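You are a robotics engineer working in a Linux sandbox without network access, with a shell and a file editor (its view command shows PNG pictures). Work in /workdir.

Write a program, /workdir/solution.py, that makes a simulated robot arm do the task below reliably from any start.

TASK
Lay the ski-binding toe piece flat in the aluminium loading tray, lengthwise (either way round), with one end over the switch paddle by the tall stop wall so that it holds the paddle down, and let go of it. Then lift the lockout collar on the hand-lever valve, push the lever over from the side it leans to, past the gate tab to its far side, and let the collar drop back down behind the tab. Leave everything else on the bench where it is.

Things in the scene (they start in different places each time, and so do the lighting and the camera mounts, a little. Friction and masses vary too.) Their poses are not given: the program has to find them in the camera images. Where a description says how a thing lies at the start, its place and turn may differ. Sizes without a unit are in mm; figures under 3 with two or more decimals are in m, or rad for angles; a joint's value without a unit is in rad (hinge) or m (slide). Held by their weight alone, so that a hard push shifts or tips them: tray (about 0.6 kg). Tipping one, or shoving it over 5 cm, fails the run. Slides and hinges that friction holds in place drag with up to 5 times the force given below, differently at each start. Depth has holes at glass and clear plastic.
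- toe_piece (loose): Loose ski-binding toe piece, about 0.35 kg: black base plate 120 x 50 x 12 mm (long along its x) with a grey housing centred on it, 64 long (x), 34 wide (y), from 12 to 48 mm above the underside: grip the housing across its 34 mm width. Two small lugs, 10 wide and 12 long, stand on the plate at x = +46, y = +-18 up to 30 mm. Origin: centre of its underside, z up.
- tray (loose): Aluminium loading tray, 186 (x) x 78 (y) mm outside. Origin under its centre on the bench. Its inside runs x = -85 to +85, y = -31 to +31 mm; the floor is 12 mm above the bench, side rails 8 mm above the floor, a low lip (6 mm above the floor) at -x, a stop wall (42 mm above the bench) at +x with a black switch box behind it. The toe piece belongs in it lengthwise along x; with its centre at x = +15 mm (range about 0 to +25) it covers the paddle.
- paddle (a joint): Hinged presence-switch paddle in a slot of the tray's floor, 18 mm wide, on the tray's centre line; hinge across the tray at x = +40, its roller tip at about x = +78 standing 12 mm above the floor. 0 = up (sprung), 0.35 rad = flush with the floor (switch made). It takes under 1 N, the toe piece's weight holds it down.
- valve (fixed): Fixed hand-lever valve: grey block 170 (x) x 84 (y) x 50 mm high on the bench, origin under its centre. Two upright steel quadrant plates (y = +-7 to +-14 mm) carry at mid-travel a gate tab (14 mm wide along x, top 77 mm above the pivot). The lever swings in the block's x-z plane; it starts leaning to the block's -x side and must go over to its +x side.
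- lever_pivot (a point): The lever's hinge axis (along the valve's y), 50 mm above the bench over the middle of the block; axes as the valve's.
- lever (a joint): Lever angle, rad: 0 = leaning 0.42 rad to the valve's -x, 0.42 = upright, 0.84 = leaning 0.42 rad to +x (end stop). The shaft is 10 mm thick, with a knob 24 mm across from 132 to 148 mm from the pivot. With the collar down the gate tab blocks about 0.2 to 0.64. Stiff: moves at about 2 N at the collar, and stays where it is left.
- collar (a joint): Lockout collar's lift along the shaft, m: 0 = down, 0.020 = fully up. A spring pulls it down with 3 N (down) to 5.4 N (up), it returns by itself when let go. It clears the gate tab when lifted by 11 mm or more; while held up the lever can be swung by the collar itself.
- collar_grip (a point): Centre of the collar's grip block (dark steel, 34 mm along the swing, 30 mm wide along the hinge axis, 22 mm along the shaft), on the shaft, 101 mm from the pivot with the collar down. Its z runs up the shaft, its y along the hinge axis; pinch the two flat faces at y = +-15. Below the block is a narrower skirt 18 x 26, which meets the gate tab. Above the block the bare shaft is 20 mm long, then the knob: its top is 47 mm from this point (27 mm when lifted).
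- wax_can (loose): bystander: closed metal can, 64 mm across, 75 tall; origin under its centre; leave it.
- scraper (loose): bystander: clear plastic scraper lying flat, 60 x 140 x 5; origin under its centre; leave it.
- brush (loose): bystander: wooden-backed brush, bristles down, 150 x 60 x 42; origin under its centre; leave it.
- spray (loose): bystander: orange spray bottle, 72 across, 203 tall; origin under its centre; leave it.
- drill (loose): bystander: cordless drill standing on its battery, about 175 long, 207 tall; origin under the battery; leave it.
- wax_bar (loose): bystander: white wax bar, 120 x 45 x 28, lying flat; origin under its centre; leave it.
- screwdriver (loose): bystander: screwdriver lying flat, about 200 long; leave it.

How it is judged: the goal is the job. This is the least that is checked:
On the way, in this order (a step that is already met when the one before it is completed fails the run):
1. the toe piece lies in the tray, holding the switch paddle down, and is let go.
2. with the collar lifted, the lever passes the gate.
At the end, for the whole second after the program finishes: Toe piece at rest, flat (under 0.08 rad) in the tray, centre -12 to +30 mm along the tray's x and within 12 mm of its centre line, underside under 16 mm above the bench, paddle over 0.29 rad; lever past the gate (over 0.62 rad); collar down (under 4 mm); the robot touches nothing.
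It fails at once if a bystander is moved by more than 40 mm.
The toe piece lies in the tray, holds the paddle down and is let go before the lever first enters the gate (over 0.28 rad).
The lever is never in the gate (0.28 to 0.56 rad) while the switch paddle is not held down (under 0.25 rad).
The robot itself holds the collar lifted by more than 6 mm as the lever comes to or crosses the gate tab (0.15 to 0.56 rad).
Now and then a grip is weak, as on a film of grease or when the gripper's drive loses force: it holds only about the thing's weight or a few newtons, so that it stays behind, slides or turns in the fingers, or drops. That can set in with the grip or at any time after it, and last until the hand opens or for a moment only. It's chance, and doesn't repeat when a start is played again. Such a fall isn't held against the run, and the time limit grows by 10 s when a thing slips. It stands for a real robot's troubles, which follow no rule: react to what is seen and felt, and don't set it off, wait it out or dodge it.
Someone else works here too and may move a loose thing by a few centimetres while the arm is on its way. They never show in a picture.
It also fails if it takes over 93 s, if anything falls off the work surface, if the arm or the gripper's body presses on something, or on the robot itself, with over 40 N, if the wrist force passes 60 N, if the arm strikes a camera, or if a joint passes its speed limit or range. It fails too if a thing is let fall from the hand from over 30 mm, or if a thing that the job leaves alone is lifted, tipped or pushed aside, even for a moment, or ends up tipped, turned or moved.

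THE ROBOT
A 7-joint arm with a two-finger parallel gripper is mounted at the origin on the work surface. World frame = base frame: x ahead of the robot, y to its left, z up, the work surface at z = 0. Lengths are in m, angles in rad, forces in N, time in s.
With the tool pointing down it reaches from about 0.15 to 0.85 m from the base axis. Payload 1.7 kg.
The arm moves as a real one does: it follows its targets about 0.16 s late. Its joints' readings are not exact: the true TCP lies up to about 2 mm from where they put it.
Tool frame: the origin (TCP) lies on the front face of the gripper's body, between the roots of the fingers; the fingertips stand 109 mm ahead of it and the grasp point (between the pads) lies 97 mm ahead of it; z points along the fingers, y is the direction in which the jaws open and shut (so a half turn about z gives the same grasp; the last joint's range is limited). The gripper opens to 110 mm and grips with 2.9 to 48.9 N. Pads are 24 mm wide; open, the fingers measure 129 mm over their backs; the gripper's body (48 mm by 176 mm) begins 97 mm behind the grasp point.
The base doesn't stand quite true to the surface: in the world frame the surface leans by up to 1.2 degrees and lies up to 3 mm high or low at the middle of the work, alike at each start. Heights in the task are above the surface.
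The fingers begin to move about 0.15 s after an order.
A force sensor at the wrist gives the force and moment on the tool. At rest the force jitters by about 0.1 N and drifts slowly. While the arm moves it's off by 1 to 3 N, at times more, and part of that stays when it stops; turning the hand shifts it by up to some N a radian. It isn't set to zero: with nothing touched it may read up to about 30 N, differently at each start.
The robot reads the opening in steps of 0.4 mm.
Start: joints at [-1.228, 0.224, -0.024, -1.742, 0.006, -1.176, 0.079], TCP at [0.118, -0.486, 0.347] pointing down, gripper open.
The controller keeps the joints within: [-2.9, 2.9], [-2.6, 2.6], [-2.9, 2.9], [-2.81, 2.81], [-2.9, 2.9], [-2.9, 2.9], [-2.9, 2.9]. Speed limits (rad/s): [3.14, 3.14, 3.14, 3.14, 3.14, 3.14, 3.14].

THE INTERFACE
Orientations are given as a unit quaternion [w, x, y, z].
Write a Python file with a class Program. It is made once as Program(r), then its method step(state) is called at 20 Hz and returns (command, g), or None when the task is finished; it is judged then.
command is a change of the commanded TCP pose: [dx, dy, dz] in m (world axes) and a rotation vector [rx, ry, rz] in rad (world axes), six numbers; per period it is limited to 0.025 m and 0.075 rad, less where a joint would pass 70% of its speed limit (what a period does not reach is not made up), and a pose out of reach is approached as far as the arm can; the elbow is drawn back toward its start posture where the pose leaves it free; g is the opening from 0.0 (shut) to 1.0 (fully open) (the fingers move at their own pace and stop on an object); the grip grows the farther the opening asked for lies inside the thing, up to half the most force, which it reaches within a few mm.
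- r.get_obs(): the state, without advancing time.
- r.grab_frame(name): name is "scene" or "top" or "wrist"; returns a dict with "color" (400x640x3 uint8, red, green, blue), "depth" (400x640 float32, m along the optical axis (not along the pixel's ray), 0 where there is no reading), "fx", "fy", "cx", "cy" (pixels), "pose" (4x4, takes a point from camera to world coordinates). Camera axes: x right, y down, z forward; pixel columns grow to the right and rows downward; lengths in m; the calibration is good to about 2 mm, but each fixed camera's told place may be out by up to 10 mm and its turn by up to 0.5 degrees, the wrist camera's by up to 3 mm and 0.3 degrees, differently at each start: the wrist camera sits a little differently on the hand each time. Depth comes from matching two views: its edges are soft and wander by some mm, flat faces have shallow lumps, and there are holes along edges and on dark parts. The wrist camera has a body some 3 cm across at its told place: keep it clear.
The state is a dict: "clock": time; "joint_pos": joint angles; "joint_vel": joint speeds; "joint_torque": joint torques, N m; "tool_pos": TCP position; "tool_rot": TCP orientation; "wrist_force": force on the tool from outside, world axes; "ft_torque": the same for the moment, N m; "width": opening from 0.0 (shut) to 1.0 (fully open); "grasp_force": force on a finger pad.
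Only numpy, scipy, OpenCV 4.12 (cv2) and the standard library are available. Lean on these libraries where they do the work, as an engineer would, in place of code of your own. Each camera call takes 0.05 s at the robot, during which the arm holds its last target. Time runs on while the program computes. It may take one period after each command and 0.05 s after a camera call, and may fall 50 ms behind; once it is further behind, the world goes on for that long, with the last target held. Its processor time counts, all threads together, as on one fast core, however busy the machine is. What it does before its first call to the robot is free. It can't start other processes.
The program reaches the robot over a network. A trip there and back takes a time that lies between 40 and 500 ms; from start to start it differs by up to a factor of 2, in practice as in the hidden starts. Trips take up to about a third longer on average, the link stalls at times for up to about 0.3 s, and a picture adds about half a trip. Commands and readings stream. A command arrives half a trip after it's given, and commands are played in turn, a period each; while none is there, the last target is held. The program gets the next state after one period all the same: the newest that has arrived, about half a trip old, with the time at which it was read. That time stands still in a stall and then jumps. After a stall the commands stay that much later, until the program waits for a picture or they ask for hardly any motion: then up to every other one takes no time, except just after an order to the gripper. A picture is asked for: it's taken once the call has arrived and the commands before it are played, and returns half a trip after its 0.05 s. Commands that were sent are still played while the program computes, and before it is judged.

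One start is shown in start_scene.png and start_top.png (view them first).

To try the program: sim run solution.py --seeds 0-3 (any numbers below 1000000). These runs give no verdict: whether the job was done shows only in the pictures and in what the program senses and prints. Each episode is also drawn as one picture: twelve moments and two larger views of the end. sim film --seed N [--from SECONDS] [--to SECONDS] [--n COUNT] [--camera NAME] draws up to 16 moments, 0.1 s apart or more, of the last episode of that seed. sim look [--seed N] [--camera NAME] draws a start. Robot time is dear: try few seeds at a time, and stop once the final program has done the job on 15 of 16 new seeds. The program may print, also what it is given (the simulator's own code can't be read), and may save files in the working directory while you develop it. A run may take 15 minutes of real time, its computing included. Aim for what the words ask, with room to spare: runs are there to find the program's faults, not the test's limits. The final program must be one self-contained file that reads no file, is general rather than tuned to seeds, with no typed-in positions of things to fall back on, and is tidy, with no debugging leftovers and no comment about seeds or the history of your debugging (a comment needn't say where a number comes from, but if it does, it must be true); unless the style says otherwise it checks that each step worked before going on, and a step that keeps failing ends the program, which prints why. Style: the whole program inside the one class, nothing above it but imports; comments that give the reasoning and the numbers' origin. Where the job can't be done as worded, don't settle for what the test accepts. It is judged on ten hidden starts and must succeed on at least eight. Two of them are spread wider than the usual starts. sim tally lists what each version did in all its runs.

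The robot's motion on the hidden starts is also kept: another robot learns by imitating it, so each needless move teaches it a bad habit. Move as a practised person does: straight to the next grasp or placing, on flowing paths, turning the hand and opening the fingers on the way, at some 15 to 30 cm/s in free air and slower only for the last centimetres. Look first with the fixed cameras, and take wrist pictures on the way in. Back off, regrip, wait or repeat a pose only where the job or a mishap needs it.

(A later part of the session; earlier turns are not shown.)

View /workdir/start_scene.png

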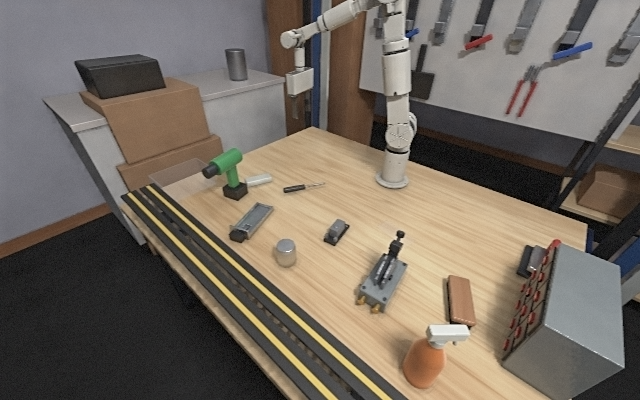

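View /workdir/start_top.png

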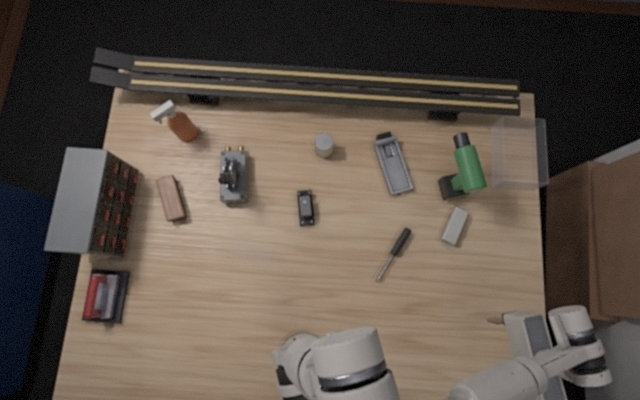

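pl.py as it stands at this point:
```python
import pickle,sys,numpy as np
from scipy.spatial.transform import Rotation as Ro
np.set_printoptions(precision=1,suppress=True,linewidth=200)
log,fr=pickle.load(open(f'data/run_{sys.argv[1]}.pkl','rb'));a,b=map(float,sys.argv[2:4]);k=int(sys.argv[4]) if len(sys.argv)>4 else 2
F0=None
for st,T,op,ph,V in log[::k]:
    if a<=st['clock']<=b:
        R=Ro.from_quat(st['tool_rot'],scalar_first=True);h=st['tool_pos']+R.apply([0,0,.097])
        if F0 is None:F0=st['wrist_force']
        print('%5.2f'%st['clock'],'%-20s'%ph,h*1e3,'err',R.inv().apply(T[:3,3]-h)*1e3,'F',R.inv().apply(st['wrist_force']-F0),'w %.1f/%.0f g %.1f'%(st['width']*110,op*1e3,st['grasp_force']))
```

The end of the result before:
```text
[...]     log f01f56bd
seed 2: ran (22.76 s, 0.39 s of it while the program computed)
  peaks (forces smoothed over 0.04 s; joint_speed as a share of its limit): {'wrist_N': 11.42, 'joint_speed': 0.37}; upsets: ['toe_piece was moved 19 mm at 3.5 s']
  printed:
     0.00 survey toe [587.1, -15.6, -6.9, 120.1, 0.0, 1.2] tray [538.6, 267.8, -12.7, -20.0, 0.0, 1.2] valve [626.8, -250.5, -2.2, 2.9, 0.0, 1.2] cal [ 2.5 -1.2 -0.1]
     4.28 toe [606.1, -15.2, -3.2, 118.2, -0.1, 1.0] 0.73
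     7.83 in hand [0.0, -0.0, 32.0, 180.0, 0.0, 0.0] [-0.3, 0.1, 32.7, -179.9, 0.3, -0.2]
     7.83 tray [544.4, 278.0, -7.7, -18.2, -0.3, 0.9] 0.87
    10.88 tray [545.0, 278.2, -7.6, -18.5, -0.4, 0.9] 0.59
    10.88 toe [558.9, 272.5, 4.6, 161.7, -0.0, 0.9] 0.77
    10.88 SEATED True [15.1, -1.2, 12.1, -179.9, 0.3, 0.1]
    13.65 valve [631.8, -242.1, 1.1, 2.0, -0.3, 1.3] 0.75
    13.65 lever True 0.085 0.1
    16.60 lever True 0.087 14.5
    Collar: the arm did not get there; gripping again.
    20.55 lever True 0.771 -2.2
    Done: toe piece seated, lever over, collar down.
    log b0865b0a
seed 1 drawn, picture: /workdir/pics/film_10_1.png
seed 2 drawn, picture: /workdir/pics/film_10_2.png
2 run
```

```bash
cd /workdir; python3 pl.py b0865b0a 4 11 2; echo;  python3 pl.py b0865b0a 13.6 23 2; echo; python3 pl.py f01f56bd 13 20 2
```

View /workdir/pics/film_10_2.png

```text
 4.33 /pick                [585.9 -14.3  91. ] err [ 0.5 -2.3  2. ] F [0. 0. 0.] w 79.9/80 g 0.0
 4.43 /pick                [586.6 -14.6  91.1] err [ 2.4 -6.1  7.8] F [-0.2 -0.  -0.3] w 79.9/80 g 0.0
 4.53 /pick                [586.9 -14.6  91.1] err [  6.  -12.5  18.4] F [-0.4  0.  -0.4] w 79.9/80 g 0.0
 4.62 /pick                [587.  -14.5  90.9] err [  8.2 -16.3  31.4] F [-0.3  0.  -0.4] w 79.9/80 g 0.0
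 4.73 /pick                [587.5 -14.5  90.2] err [  8.3 -16.6  43.6] F [-0.1 -0.1 -0.9] w 79.9/80 g 0.0
 4.83 /pick                [590.3 -14.5  87.4] err [  6.9 -14.2  49.6] F [-0.9  0.3 -0.3] w 79.9/80 g 0.0
 4.93 /pick                [597.1 -14.4  79.1] err [ 3.7 -8.1 46.6] F [-0.6  0.9 -0.2] w 79.9/80 g 0.0
 5.03 /pick                [602.7 -14.3  67.3] err [ 1.2 -3.1 37.7] F [-0.4  0.6  0.6] w 79.9/80 g 0.0
 5.13 /pick                [604.9 -14.5  54.2] err [ 0.3 -1.2 25.3] F [0.2 0.9 0.5] w 79.9/80 g 0.0
 5.23 /pick/grip           [606.3 -14.6  43.9] err [-0.3  0.1 15.1] F [-0.3  0.2  0.5] w 79.9/28 g 0.0
 5.33 /pick/grip           [606.3 -14.7  36.8] err [-0.3  0.1  8. ] F [-0.4  0.4  0.5] w 79.9/28 g 0.0
 5.43 /pick/grip           [606.2 -14.8  32.6] err [-0.3  0.   3.8] F [-0.7  0.5 -0.2] w 79.9/28 g 0.0
 5.53 /pick/grip           [606.1 -14.9  30.6] err [-0.3 -0.1  1.8] F [-0.6  0.7 -0. ] w 79.9/28 g 0.0
 5.63 /pick/grip           [605.7 -14.9  29.7] err [-0.1 -0.5  0.9] F [-0.4  0.5 -0.2] w 79.9/28 g 0.0
 5.73 /pick/grip           [605.4 -15.   29.4] err [ 0.1 -0.8  0.5] F [-0.2  0.5 -0.3] w 71.3/28 g 0.0
 5.83 /pick/grip           [605.7 -15.   29.4] err [-0.1 -0.5  0.6] F [-0.2  0.5 -0.5] w 57.3/28 g 0.0
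 5.93 /pick/grip           [606.  -15.   29.5] err [-0.2 -0.2  0.7] F [-0.3  0.6 -0.3] w 40.1/28 g 0.0
 6.03 /place               [606.  -15.   29.5] err [-0.2 -0.3 -0.8] F [-0.7  1.2 -0.8] w 33.9/28 g 24.4
 6.13 /place               [606.  -15.   29.5] err [-0.2 -0.3 -8.3] F [-0.7  1.4 -1.4] w 33.9/28 g 24.4
 6.22 /place               [606.  -15.   29.5] err [ -2.9  -0.7 -20.8] F [-0.8  1.6 -1.9] w 33.9/28 g 24.4
 6.33 /place               [606.  -15.   29.5] err [-16.5  -3.3 -30.5] F [-0.6  1.6 -1.4] w 33.9/28 g 24.4
 6.43 /place               [606.1 -14.9  29.6] err [-40.9  -7.7 -35.8] F [-0.   0.4  3.7] w 33.9/28 g 24.4
 6.53 /place               [604.8 -14.6  31.9] err [-67.4 -13.6 -37.8] F [0.4 0.  5.2] w 33.9/28 g 24.4
 6.63 /place               [604.6 -13.6  41.2] err [-93.6 -18.9 -33. ] F [0.7 1.5 4.6] w 33.9/28 g 24.4
 6.73 /place               [604.   -7.8  53.3] err [-115.   -24.6  -25.5] F [ 1.9 -0.3  4.2] w 33.9/28 g 24.4
 6.83 /place               [599.8   9.6  62. ] err [-123.5  -32.1  -20.8] F [ 1.7 -0.3  3.3] w 33.9/28 g 24.4
 6.92 /place               [592.2  32.7  66.4] err [-124.   -42.1  -20.2] F [0.5 0.3 2.4] w 33.9/28 g 24.4
 7.03 /place               [582.7  61.7  70.6] err [-116.8  -52.1  -19.6] F [-1.  -0.2  4. ] w 33.9/28 g 24.4
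 7.13 /place               [574.4  88.   74.6] err [-106.5  -58.6  -18.5] F [ 0.8 -1.   3.8] w 33.9/28 g 24.4
 7.23 /place               [565.9 114.4  78.6] err [-85.4 -56.9 -15.4] F [-0.6  0.4  3.4] w 33.9/28 g 24.4
 7.33 /place               [558.2 138.5  82.2] err [-61.6 -48.2 -11.6] F [-1.5  0.6  4.3] w 33.9/28 g 24.4
 7.88 /place               [534.2 212.3  93.2] err [-0.5 -2.1  1.2] F [-0.7  0.1  4.1] w 33.9/28 g 24.4
 7.97 /place               [534.3 212.1  93.3] err [-0.4 -9.6  3.2] F [-0.6  0.1  4. ] w 33.9/28 g 24.4
 8.07 /place               [534.3 212.2  93.4] err [  0.  -22.4   6.9] F [-0.7 -0.1  3.8] w 33.9/28 g 24.4
 8.18 /place               [534.3 212.5  93.5] err [  0.6 -36.6  10.9] F [-0.5  0.2  3.9] w 33.9/28 g 24.4
 8.28 /place               [534.6 213.3  93.2] err [  1.1 -50.   14.8] F [-0.9  0.5  3.9] w 33.9/28 g 24.4
 8.38 /place               [536.3 217.1  91.9] err [  1.2 -56.7  20.2] F [-0.3  0.6  3.7] w 33.9/28 g 24.4
 8.47 /place               [539.5 225.5  89.3] err [  1.3 -52.2  28.3] F [0.6 1.  3.3] w 33.9/28 g 24.4
 8.58 /place               [544.6 239.3  84.9] err [  1.4 -37.9  33.4] F [-0.2  0.5  5.1] w 33.9/28 g 24.4
 8.68 /place               [549.8 252.4  80.4] err [  0.9 -23.7  35. ] F [-0.4 -0.5  4. ] w 33.9/28 g 24.4
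 8.78 /place               [553.7 262.8  75.2] err [  0.6 -12.5  34.6] F [-0.5 -0.   3.9] w 33.9/28 g 24.4
 8.88 /place               [556.9 270.8  66.3] err [ 0.1 -3.8 28.4] F [-0.7 -0.9  4.1] w 33.9/28 g 24.4
 8.98 /place               [557.7 272.8  57.1] err [ 0.1 -1.6 19.9] F [-0.9  0.   4.1] w 33.9/28 g 24.4
 9.07 /place               [558.8 273.1  50.6] err [-0.8 -0.9 13.5] F [-0.9  0.   4.4] w 33.9/28 g 24.4
 9.18 /place               [559.6 273.3  45.1] err [-1.4 -0.4  8. ] F [-0.  -0.1  4.1] w 33.9/28 g 24.4
 9.28 /place               [559.3 273.4  41.2] err [-1.  -0.3  4. ] F [-0.3  0.2  3.8] w 33.9/28 g 24.4
 9.38 /place/let_go        [558.9 273.5  39. ] err [-0.6 -0.3  1.8] F [-0.7 -0.1  3.2] w 33.9/60 g 24.4
 9.48 /place/let_go        [558.4 273.4  38. ] err [-0.1 -0.6  0.9] F [-0.7 -0.1  3.3] w 33.9/60 g 24.4
 9.58 /place/let_go        [558.  273.3  37.6] err [ 0.3 -0.8  0.5] F [-0.7  0.3  3. ] w 33.9/60 g 24.4
 9.68 /place/let_go        [558.1 273.4  37.6] err [ 0.2 -0.7  0.5] F [-0.8  0.3  3.1] w 33.9/60 g 24.4
 9.78 /place/let_go        [558.3 273.6  37.7] err [ 0.  -0.4  0.5] F [-0.8  0.3  3.1] w 33.9/60 g 24.4
 9.88 /place/let_go        [559.1 273.9  38.3] err [-0.5  0.1  0.6] F [-0.6 -0.1  0.1] w 41.3/60 g 0.0
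 9.98 /place/let_go        [559.2 274.   38.5] err [-0.7  0.2 -6.7] F [-0.7  0.1  0.1] w 55.7/60 g 0.0
10.07 /place/let_go        [559.  273.9  38.2] err [ -0.4   0.  -27.3] F [-0.6  0.1  0.2] w 59.2/60 g 0.0
10.18 /place/let_go        [558.8 273.8  37.9] err [ -0.2  -0.1 -50.5] F [-0.6  0.2  0.3] w 60.0/60 g 0.0
10.28 /place/let_go        [558.8 273.8  38. ] err [ -0.2  -0.1 -62.2] F [-0.5  0.1  0.4] w 60.0/60 g 0.0
10.38 /place/let_go        [558.1 273.6  40.4] err [  0.2  -0.4 -61.7] F [-0.9 -0.1  0.9] w 60.0/60 g 0.0
10.99 /travel              [557.6 274.6 101.6] err [ 0.9  2.2 -1.2] F [-0.3  0.2  0.2] w 60.0/60 g 0.0

13.75 /lift_collar         [ 550.6 -249.5  219. ] err [ 2.5 -0.9  4.7] F [0. 0. 0.] w 60.0/60 g 0.0
13.85 /lift_collar         [ 551.1 -249.3  218.8] err [ 8.4 -3.8 12.6] F [ 0.1  0.2 -0. ] w 60.0/60 g 0.0
13.94 /lift_collar         [ 551.2 -249.4  218.6] err [14.8 -7.2 24.3] F [ 0.2  0.  -0. ] w 60.0/60 g 0.0
14.05 /lift_collar         [ 551.6 -249.4  218.4] err [16.7 -8.7 37.7] F [ 0.1 -0.3 -0.2] w 60.0/60 g 0.0
14.15 /lift_collar         [ 553.3 -250.   217.5] err [15.  -9.5 50.9] F [ 0.1  0.4 -0.8] w 60.0/60 g 0.0
14.24 /lift_collar         [ 558.8 -247.6  214.6] err [10.9 -7.3 59.2] F [-1.   0.2 -0.9] w 60.0/60 g 0.0
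14.34 /lift_collar         [ 568.5 -243.8  208.6] err [ 4.9 -3.9 59.1] F [ 0.1 -0.3  0.3] w 60.0/60 g 0.0
14.44 /lift_collar         [ 577.5 -240.8  199.1] err [ 0.7 -1.1 52.4] F [ 0.6  0.2 -1.3] w 60.0/60 g 0.0
14.55 /lift_collar         [ 583.7 -240.6  185.2] err [ 0.1 -0.9 40.3] F [-0.7 -0.2 -0.1] w 60.0/60 g 0.0
14.65 /lift_collar         [ 588.6 -240.9  173. ] err [-0.2 -1.1 28.1] F [-0.  -0.5 -0.8] w 60.0/60 g 0.0
14.74 /lift_collar/grip    [ 592.4 -240.7  163.5] err [-0.6 -0.8 17.9] F [ 0.   0.  -0.6] w 60.0/24 g 0.0
14.85 /lift_collar/grip    [ 595.2 -239.9  155.2] err [-0.5  0.   9.1] F [-0.2 -0.2  0.2] w 60.0/24 g 0.0
14.95 /lift_collar/grip    [ 596.9 -239.6  150.7] err [-0.6  0.4  4.3] F [-0.4  0.2 -0.3] w 60.0/24 g 0.0
15.05 /lift_collar/grip    [ 597.7 -239.8  148.5] err [-0.6  0.2  2. ] F [-0.2 -0.2 -0.5] w 60.0/24 g 0.0
15.15 /lift_collar/grip    [ 598.  -240.   147.8] err [-0.6 -0.   1.2] F [-0.4 -0.3 -0.7] w 60.0/24 g 0.0
15.25 /lift_collar/grip    [ 598.  -240.1  147.6] err [-0.6 -0.2  1. ] F [-0.5 -0.2 -0.6] w 52.2/24 g 0.0
15.35 /lift_collar/grip    [ 598.  -240.2  147.5] err [-0.5 -0.2  0.9] F [-0.4 -0.3 -0.6] w 37.4/24 g 0.0
15.45 /lift_collar         [ 598.  -239.2  147.3] err [-0.5  0.8  0.2] F [-0.7 -3.6 -9.8] w 30.0/24 g 24.4
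15.55 /lift_collar         [ 598.  -239.2  147.3] err [-0.5  0.8 -2.3] F [ -1.6  -4.3 -10.9] w 30.0/24 g 24.4
15.65 /lift_collar         [ 598.  -239.2  147.3] err [-0.5  0.8 -6.8] F [ -1.7  -4.4 -11. ] w 30.0/24 g 24.4
15.75 /lift_collar         [ 598.  -239.2  147.3] err [ -0.5   0.8 -11.5] F [ -1.7  -4.2 -10.8] w 30.0/24 g 24.4
15.85 /lift_collar         [ 598.  -239.2  147.3] err [ -0.5   0.8 -14.6] F [-1.  -3.5 -7.2] w 30.0/24 g 24.4
15.94 /lift_collar         [ 597.9 -239.1  147.5] err [ -0.5   0.8 -15.3] F [ 1.6 -1.5  3.6] w 30.0/24 g 24.4
16.05 /lift_collar         [ 597.  -239.1  150. ] err [ -0.5   0.8 -12.7] F [ 2.7 -1.3  4. ] w 30.0/24 g 24.4
16.14 /swing               [ 595.6 -239.1  154.1] err [-0.4  0.8 -8.4] F [ 3.  -1.4  4.6] w 30.0/24 g 24.4
16.70 /swing               [ 593.  -239.1  161.8] err [ 1.3  0.8 -0.2] F [ 3.8 -1.5  5.7] w 30.0/24 g 24.4
16.80 /swing               [ 593.  -239.1  161.8] err [6.4 0.7 0.1] F [ 3.8 -1.4  5.7] w 30.0/24 g 24.4
16.89 /swing               [ 593.  -239.1  161.8] err [13.3  0.8  0.7] F [ 3.7 -1.3  5.7] w 30.0/24 g 24.4
17.00 /swing               [ 593.  -239.1  162. ] err [20.2  0.7  1.9] F [ 4.3 -2.   6.3] w 30.0/24 g 24.4
17.09 /swing               [ 593.  -239.   162.7] err [26.8  0.8  3.9] F [ 0.9 -1.2  5.5] w 30.0/24 g 24.4
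17.19 /swing               [ 593.4 -239.   162.7] err [33.4  0.8  4.4] F [-4.5 -1.5  5. ] w 30.0/24 g 24.5
17.30 /swing               [ 598.4 -238.8  163.5] err [35.3  0.7  3.8] F [-3.8 -2.   4.7] w 30.0/24 g 24.5
17.40 /swing               [ 605.  -238.6  164.7] err [35.5  0.8  3.4] F [-4.3 -2.2  5. ] w 30.0/24 g 24.5
17.50 /swing               [ 611.7 -238.4  165.7] err [35.7  0.7  3.1] F [-3.9 -3.4  5.5] w 30.0/24 g 24.4
17.60 /swing               [ 618.6 -238.1  166.5] err [35.6  0.7  2.9] F [-3.2 -3.8  4.5] w 30.0/24 g 24.5
17.70 /swing               [ 625.6 -237.9  166.9] err [35.5  0.7  2.8] F [-3.9 -3.6  5.8] w 30.0/24 g 24.4
17.80 /swing               [ 632.6 -237.6  166.9] err [35.3  0.7  2.5] F [-4.4 -3.7  5.4] w 30.0/24 g 24.5
17.90 /swing               [ 639.7 -237.4  166.5] err [33.3  0.7  1.9] F [-4.6 -3.9  5.6] w 30.0/24 g 24.5
18.00 /swing               [ 646.7 -237.1  165.8] err [28.2  0.7  0.7] F [-4.6 -4.5  5.6] w 30.0/24 g 24.5
18.10 /swing               [ 653.7 -236.9  164.7] err [21.2  0.8 -0.5] F [-4.3 -5.5  6.1] w 30.0/24 g 24.5
18.20 /swing               [ 660.5 -236.6  163.2] err [14.2  0.8 -1.3] F [-4.5 -4.7  5.3] w 30.0/24 g 24.5
18.30 /swing               [ 666.4 -236.4  161.1] err [ 7.9  0.8 -2. ] F [-5.8 -5.7  4.8] w 30.0/24 g 24.5
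18.40 /swing               [ 669.6 -236.3  159.1] err [ 4.1  0.9 -2.9] F [-5.9 -5.2  5.3] w 30.0/24 g 24.5
18.49 /swing               [ 670.7 -236.3  158.5] err [ 2.8  0.9 -3.1] F [-5.3 -5.4  6. ] w 30.0/24 g 24.5
18.60 /swing               [ 671.1 -236.3  159.1] err [ 2.6  0.9 -2.5] F [-4.8 -5.3  6.1] w 30.0/24 g 24.5
18.69 /swing               [ 671.3 -236.2  159.6] err [ 2.6  0.9 -1.9] F [-4.6 -4.6  5.6] w 30.0/24 g 24.5
18.79 /swing               [ 671.4 -236.2  159.8] err [ 2.6  0.9 -1.6] F [-4.6 -4.4  5.8] w 30.0/24 g 24.5
18.90 /swing               [ 671.5 -236.1  159.9] err [ 2.5  1.  -1.6] F [-4.6 -3.9  6. ] w 30.0/24 g 24.5
19.00 /swing               [ 671.5 -236.1  159.9] err [ 2.5  1.  -1.5] F [-4.8 -3.8  5.9] w 30.0/24 g 24.5
19.10 /swing               [ 671.6 -236.1  159.9] err [ 2.5  1.  -1.5] F [-4.9 -3.9  5.5] w 30.0/24 g 24.5
19.20 /swing               [ 671.6 -236.2  159.9] err [ 2.5  1.  -1.6] F [-5.  -3.9  5.4] w 30.0/24 g 24.5
19.30 /swing               [ 671.6 -236.1  159.8] err [ 2.4  1.  -1.6] F [-5.  -4.   5.3] w 30.0/24 g 24.5
19.40 /swing               [ 671.6 -236.1  159.8] err [ 2.4  1.  -1.6] F [-5.1 -4.   5.3] w 30.0/24 g 24.5
19.50 /swing               [ 671.7 -236.1  159.8] err [ 2.4  1.  -1.6] F [-5.1 -4.1  5.4] w 30.0/24 g 24.5
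19.60 /let_go              [ 671.7 -236.1  159.8] err [ 2.3  1.  -1.6] F [-5.3 -4.2  5.4] w 30.0/60 g 24.5
19.70 /let_go              [ 671.7 -236.2  159.7] err [ 2.3  1.  -1.6] F [-5.4 -4.1  5.4] w 30.0/60 g 24.5
19.80 /let_go              [ 671.7 -236.2  159.7] err [ 2.3  1.  -1.6] F [-5.5 -4.2  5.3] w 30.0/60 g 24.5
19.90 /let_go              [ 671.7 -236.2  159.7] err [ 2.3  1.  -1.6] F [-5.6 -4.3  5.5] w 30.0/60 g 24.5
20.00 /let_go              [ 671.7 -236.2  159.7] err [ 2.2  1.  -1.7] F [-5.5 -4.3  5.4] w 30.0/60 g 24.5
20.10 /let_go              [ 673.3 -238.   160.2] err [ 1.1 -1.  -1.2] F [-0.2  0.3 -0. ] w 37.4/60 g 0.0
20.65 /let_go              [ 674.5 -237.2  160.9] err [ 0.2 -0.2 -7.5] F [-0.2  0.   0.1] w 60.0/60 g 0.0
20.75 /let_go              [ 674.5 -237.2  160.9] err [  0.2  -0.2 -28. ] F [-0.2  0.   0.1] w 60.0/60 g 0.0
20.85 /let_go              [ 674.5 -237.2  160.9] err [  0.2  -0.2 -55. ] F [-0.2  0.1  0.1] w 60.0/60 g 0.0
20.95 /let_go              [ 675.  -237.2  161.3] err [ -0.   -0.2 -75.4] F [0.  0.2 0.4] w 60.0/60 g 0.0
21.05 /let_go              [ 676.2 -237.2  166.4] err [  0.8  -0.4 -78.1] F [-0.5 -0.7  0.4] w 60.0/60 g 0.0
21.15 /let_go              [ 680.9 -237.6  179.8] err [  1.2  -1.3 -64.6] F [-1.1  0.6  1.1] w 60.0/60 g 0.0

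13.08 /lift_collar         [548.7 248.2 210.3] err [21.4 -2.9 27.8] F [0. 0. 0.] w 60.0/60 g 0.0
13.18 /lift_collar         [551.6 247.2 208.8] err [21.  -2.9 38.7] F [-0.3  0.  -0.4] w 60.0/60 g 0.0
13.28 /lift_collar         [559.2 244.7 205.8] err [15.  -1.8 47. ] F [ 0.3 -0.6 -0. ] w 60.0/60 g 0.0
13.38 /lift_collar         [570.2 240.6 200.7] err [ 6.7 -0.8 50.5] F [ 0.4 -0.   0.3] w 60.0/60 g 0.0
13.48 /lift_collar         [579.5 235.9 192.1] err [ 0.8 -1.1 47.1] F [ 0.7  1.2 -0.2] w 60.0/60 g 0.0
13.58 /lift_collar         [585.7 233.1 179.7] err [-1.3 -1.  38.1] F [0.2 0.9 0.2] w 60.0/60 g 0.0
13.68 /lift_collar         [590.  232.  166.7] err [-1.3 -0.1 27. ] F [1.1 0.5 0.8] w 60.0/60 g 0.0
13.78 /lift_collar         [592.2 231.  155.3] err [-0.2 -0.1 16. ] F [0.6 0.8 0.7] w 60.0/60 g 0.0
13.88 /lift_collar/grip    [593.9 230.6 147.9] err [0.5 0.3 8.4] F [0.9 0.6 0.7] w 60.0/24 g 0.0
13.98 /lift_collar/grip    [595.1 230.5 143.6] err [0.8 0.8 4. ] F [0.5 0.1 0.1] w 60.0/24 g 0.0
14.08 /lift_collar/grip    [595.8 230.4 141.6] err [0.7 1.  1.9] F [0.7 0.1 0.3] w 60.0/24 g 0.0
14.18 /lift_collar/grip    [596.3 229.8 141.2] err [0.2 0.6 1.2] F [1.1 0.2 0.1] w 60.0/24 g 0.0
14.28 /lift_collar/grip    [596.5 229.4 141.1] err [-0.2  0.3  1. ] F [0.5 0.2 0.1] w 53.4/24 g 0.0
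14.38 /lift_collar/grip    [596.7 229.  141. ] err [-0.4  0.1  0.9] F [0.4 0.4 0.1] w 38.6/24 g 0.0
14.48 /lift_collar         [596.7 228.7 140.9] err [-0.5 -0.2  0.7] F [-1.1  0.2 -1.7] w 30.0/24 g 24.3
14.58 /lift_collar         [596.7 228.8 140.9] err [-0.5 -0.2 -0.7] F [-1.1  0.3 -1.7] w 30.0/24 g 24.3
14.68 /lift_collar         [596.7 228.7 140.9] err [-0.5 -0.2 -4.4] F [-1.3 -0.5 -3.3] w 30.0/24 g 24.3
14.78 /lift_collar         [596.7 228.7 140.9] err [-0.5 -0.2 -9.2] F [-1.  -0.6 -3.1] w 30.0/24 g 24.3
14.88 /lift_collar         [596.7 228.7 140.9] err [ -0.5  -0.2 -13.1] F [ 0.  -1.1 -0.6] w 30.0/24 g 24.3
14.98 /lift_collar         [596.4 228.8 141.5] err [ -0.4  -0.2 -14.2] F [ 3.  -3.1  4.9] w 30.0/24 g 24.4
15.08 /lift_collar         [595.4 229.3 145.2] err [ -0.5  -0.2 -10.6] F [ 3. -3.  5.] w 30.0/24 g 24.3
15.18 /lift_collar         [594.3 229.9 149.6] err [-0.6 -0.2 -6.1] F [ 2.4 -3.2  5.9] w 30.0/24 g 24.3
15.60 /swing               [592.9 230.5 154.6] err [ 0.  -0.2 -0.8] F [ 3.2 -3.2  6.3] w 30.0/24 g 24.3
15.70 /swing               [592.9 230.6 154.6] err [ 3.5 -0.2 -0.7] F [ 3.2 -3.2  6.4] w 30.0/24 g 24.3
15.80 /swing               [592.9 230.6 154.6] err [ 9.8 -0.2 -0.2] F [ 3.3 -3.2  6.5] w 30.0/24 g 24.3
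15.90 /swing               [592.9 230.5 154.9] err [16.7 -0.2  0.9] F [ 1.8 -3.9  6.7] w 30.0/24 g 24.4
16.00 /swing               [592.9 230.4 155.6] err [23.3 -0.3  2.4] F [-1.1 -3.1  6. ] w 30.0/24 g 24.4
16.10 /swing               [595.1 229.4 156.2] err [27.8 -0.3  2.7] F [-2.7 -1.6  5.8] w 30.0/24 g 24.4
16.20 /swing               [600.7 226.9 157.5] err [28.5 -0.5  2.7] F [-3.1 -1.9  5.2] w 30.0/24 g 24.4
16.29 /swing               [606.3 224.3 158.4] err [29.2 -0.7  2.5] F [-2.5 -1.9  5.3] w 30.0/24 g 24.4
16.39 /swing               [612.6 221.4 159. ] err [29.2 -0.9  2.2] F [-2.4 -1.6  5.6] w 30.0/24 g 24.4
16.50 /swing               [619.4 218.3 159.4] err [28.6 -1.1  1.9] F [-2.7 -0.2  5.8] w 30.0/24 g 24.4
16.59 /swing               [625.2 215.6 159.4] err [29.2 -1.3  1.8] F [-2.9 -0.1  5.7] w 30.0/24 g 24.4
16.70 /swing               [632.1 212.5 158.9] err [28.3 -1.4  1.4] F [-2.2  0.6  6. ] w 30.0/24 g 24.4
16.79 /swing               [637.8 209.9 158.1] err [26.6 -1.5  0.8] F [-2.3  1.4  6.2] w 30.0/24 g 24.4
16.90 /swing               [644.6 206.8 156.8] err [20.7 -1.7 -0.4] F [-1.7  2.   6.2] w 30.0/24 g 24.5
16.99 /swing               [650.3 204.3 155.4] err [14.3 -1.7 -1.2] F [-2.9  2.7  5.5] w 30.0/24 g 24.5
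17.10 /swing               [656.2 201.6 153.3] err [ 7.4 -1.8 -1.9] F [-3.   2.5  5.8] w 30.0/24 g 24.5
17.20 /swing               [659.5 200.1 151.7] err [ 3.4 -1.9 -2.4] F [-3.1  2.1  6.1] w 30.0/24 g 24.5
17.30 /swing               [660.6 199.5 151.1] err [ 2.  -1.9 -2.5] F [-2.7  2.5  6.1] w 30.0/24 g 24.5
17.40 /swing               [660.9 199.4 151.4] err [ 1.8 -1.9 -2.2] F [-1.8  3.   6.2] w 30.0/24 g 24.5
17.50 /swing               [661.  199.4 151.8] err [ 1.8 -1.9 -1.8] F [-1.6  2.8  6.2] w 30.0/24 g 24.5
17.59 /swing               [661.  199.4 151.9] err [ 1.8 -1.9 -1.7] F [-1.6  2.9  6.2] w 30.0/24 g 24.5
17.70 /swing               [661.1 199.4 151.9] err [ 1.8 -1.9 -1.7] F [-1.8  3.   6.3] w 30.0/24 g 24.5
17.80 /swing               [661.1 199.3 151.9] err [ 1.8 -1.9 -1.6] F [-2.   3.1  6.2] w 30.0/24 g 24.5
17.90 /swing               [661.2 199.3 151.9] err [ 1.7 -1.9 -1.6] F [-2.   3.2  6.2] w 30.0/24 g 24.5
18.00 /swing               [661.2 199.3 151.9] err [ 1.7 -1.9 -1.6] F [-2.3  3.4  6.1] w 30.0/24 g 24.5
18.10 /swing               [661.3 199.3 151.9] err [ 1.6 -1.9 -1.6] F [-2.3  3.5  6.2] w 30.0/24 g 24.5
18.20 /swing               [661.3 199.3 151.9] err [ 1.6 -1.9 -1.5] F [-2.4  3.7  6.1] w 30.0/24 g 24.5
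18.30 /swing               [661.4 199.3 151.9] err [ 1.5 -1.9 -1.5] F [-2.5  3.8  6.2] w 30.0/24 g 24.5
18.40 /swing               [661.4 199.2 151.9] err [ 1.5 -1.9 -1.5] F [-2.5  3.9  6. ] w 30.0/24 g 24.5
18.49 /let_go              [661.4 199.2 151.9] err [ 1.5 -1.9 -1.5] F [-2.8  3.9  5.5] w 30.0/60 g 24.5
18.60 /let_go              [661.4 199.2 151.9] err [ 1.5 -1.9 -1.6] F [-2.7  3.9  5.6] w 30.0/60 g 24.5
18.70 /let_go              [661.4 199.2 151.8] err [ 1.5 -1.9 -1.6] F [-2.6  3.8  5.5] w 30.0/60 g 24.5
18.79 /let_go              [661.4 199.3 151.7] err [ 1.5 -1.9 -1.7] F [-2.5  3.8  5.5] w 30.0/60 g 24.5
18.89 /let_go              [662.5 199.1 151.8] err [ 0.5 -1.6 -1.7] F [1.  0.9 0.3] w 35.5/60 g 0.0
19.32 /let_go              [663.9 199.9 153.2] err [ 0.1 -0.3 -7.5] F [1.4 0.6 0.1] w 60.0/60 g 0.0
19.42 /let_go              [664.  199.9 153.2] err [  0.1  -0.3 -28. ] F [1.4 0.5 0.2] w 60.0/60 g 0.0
19.52 /let_go              [664.2 200.  153.4] err [  0.   -0.2 -54.8] F [1.2 0.6 0.4] w 60.0/60 g 0.0
19.62 /let_go              [665.1 199.6 156.6] err [  0.2  -0.1 -72.3] F [0.7 0.6 1.2] w 60.0/60 g 0.0
19.72 /let_go              [668.9 198.1 168.7] err [  0.7  -0.1 -67.5] F [0.6 0.8 1.2] w 60.0/60 g 0.0
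19.82 /let_go              [676.7 195.5 189.1] err [  0.6   0.2 -46.2] F [ 2.2  0.5 -0. ] w 60.0/60 g 0.0
```

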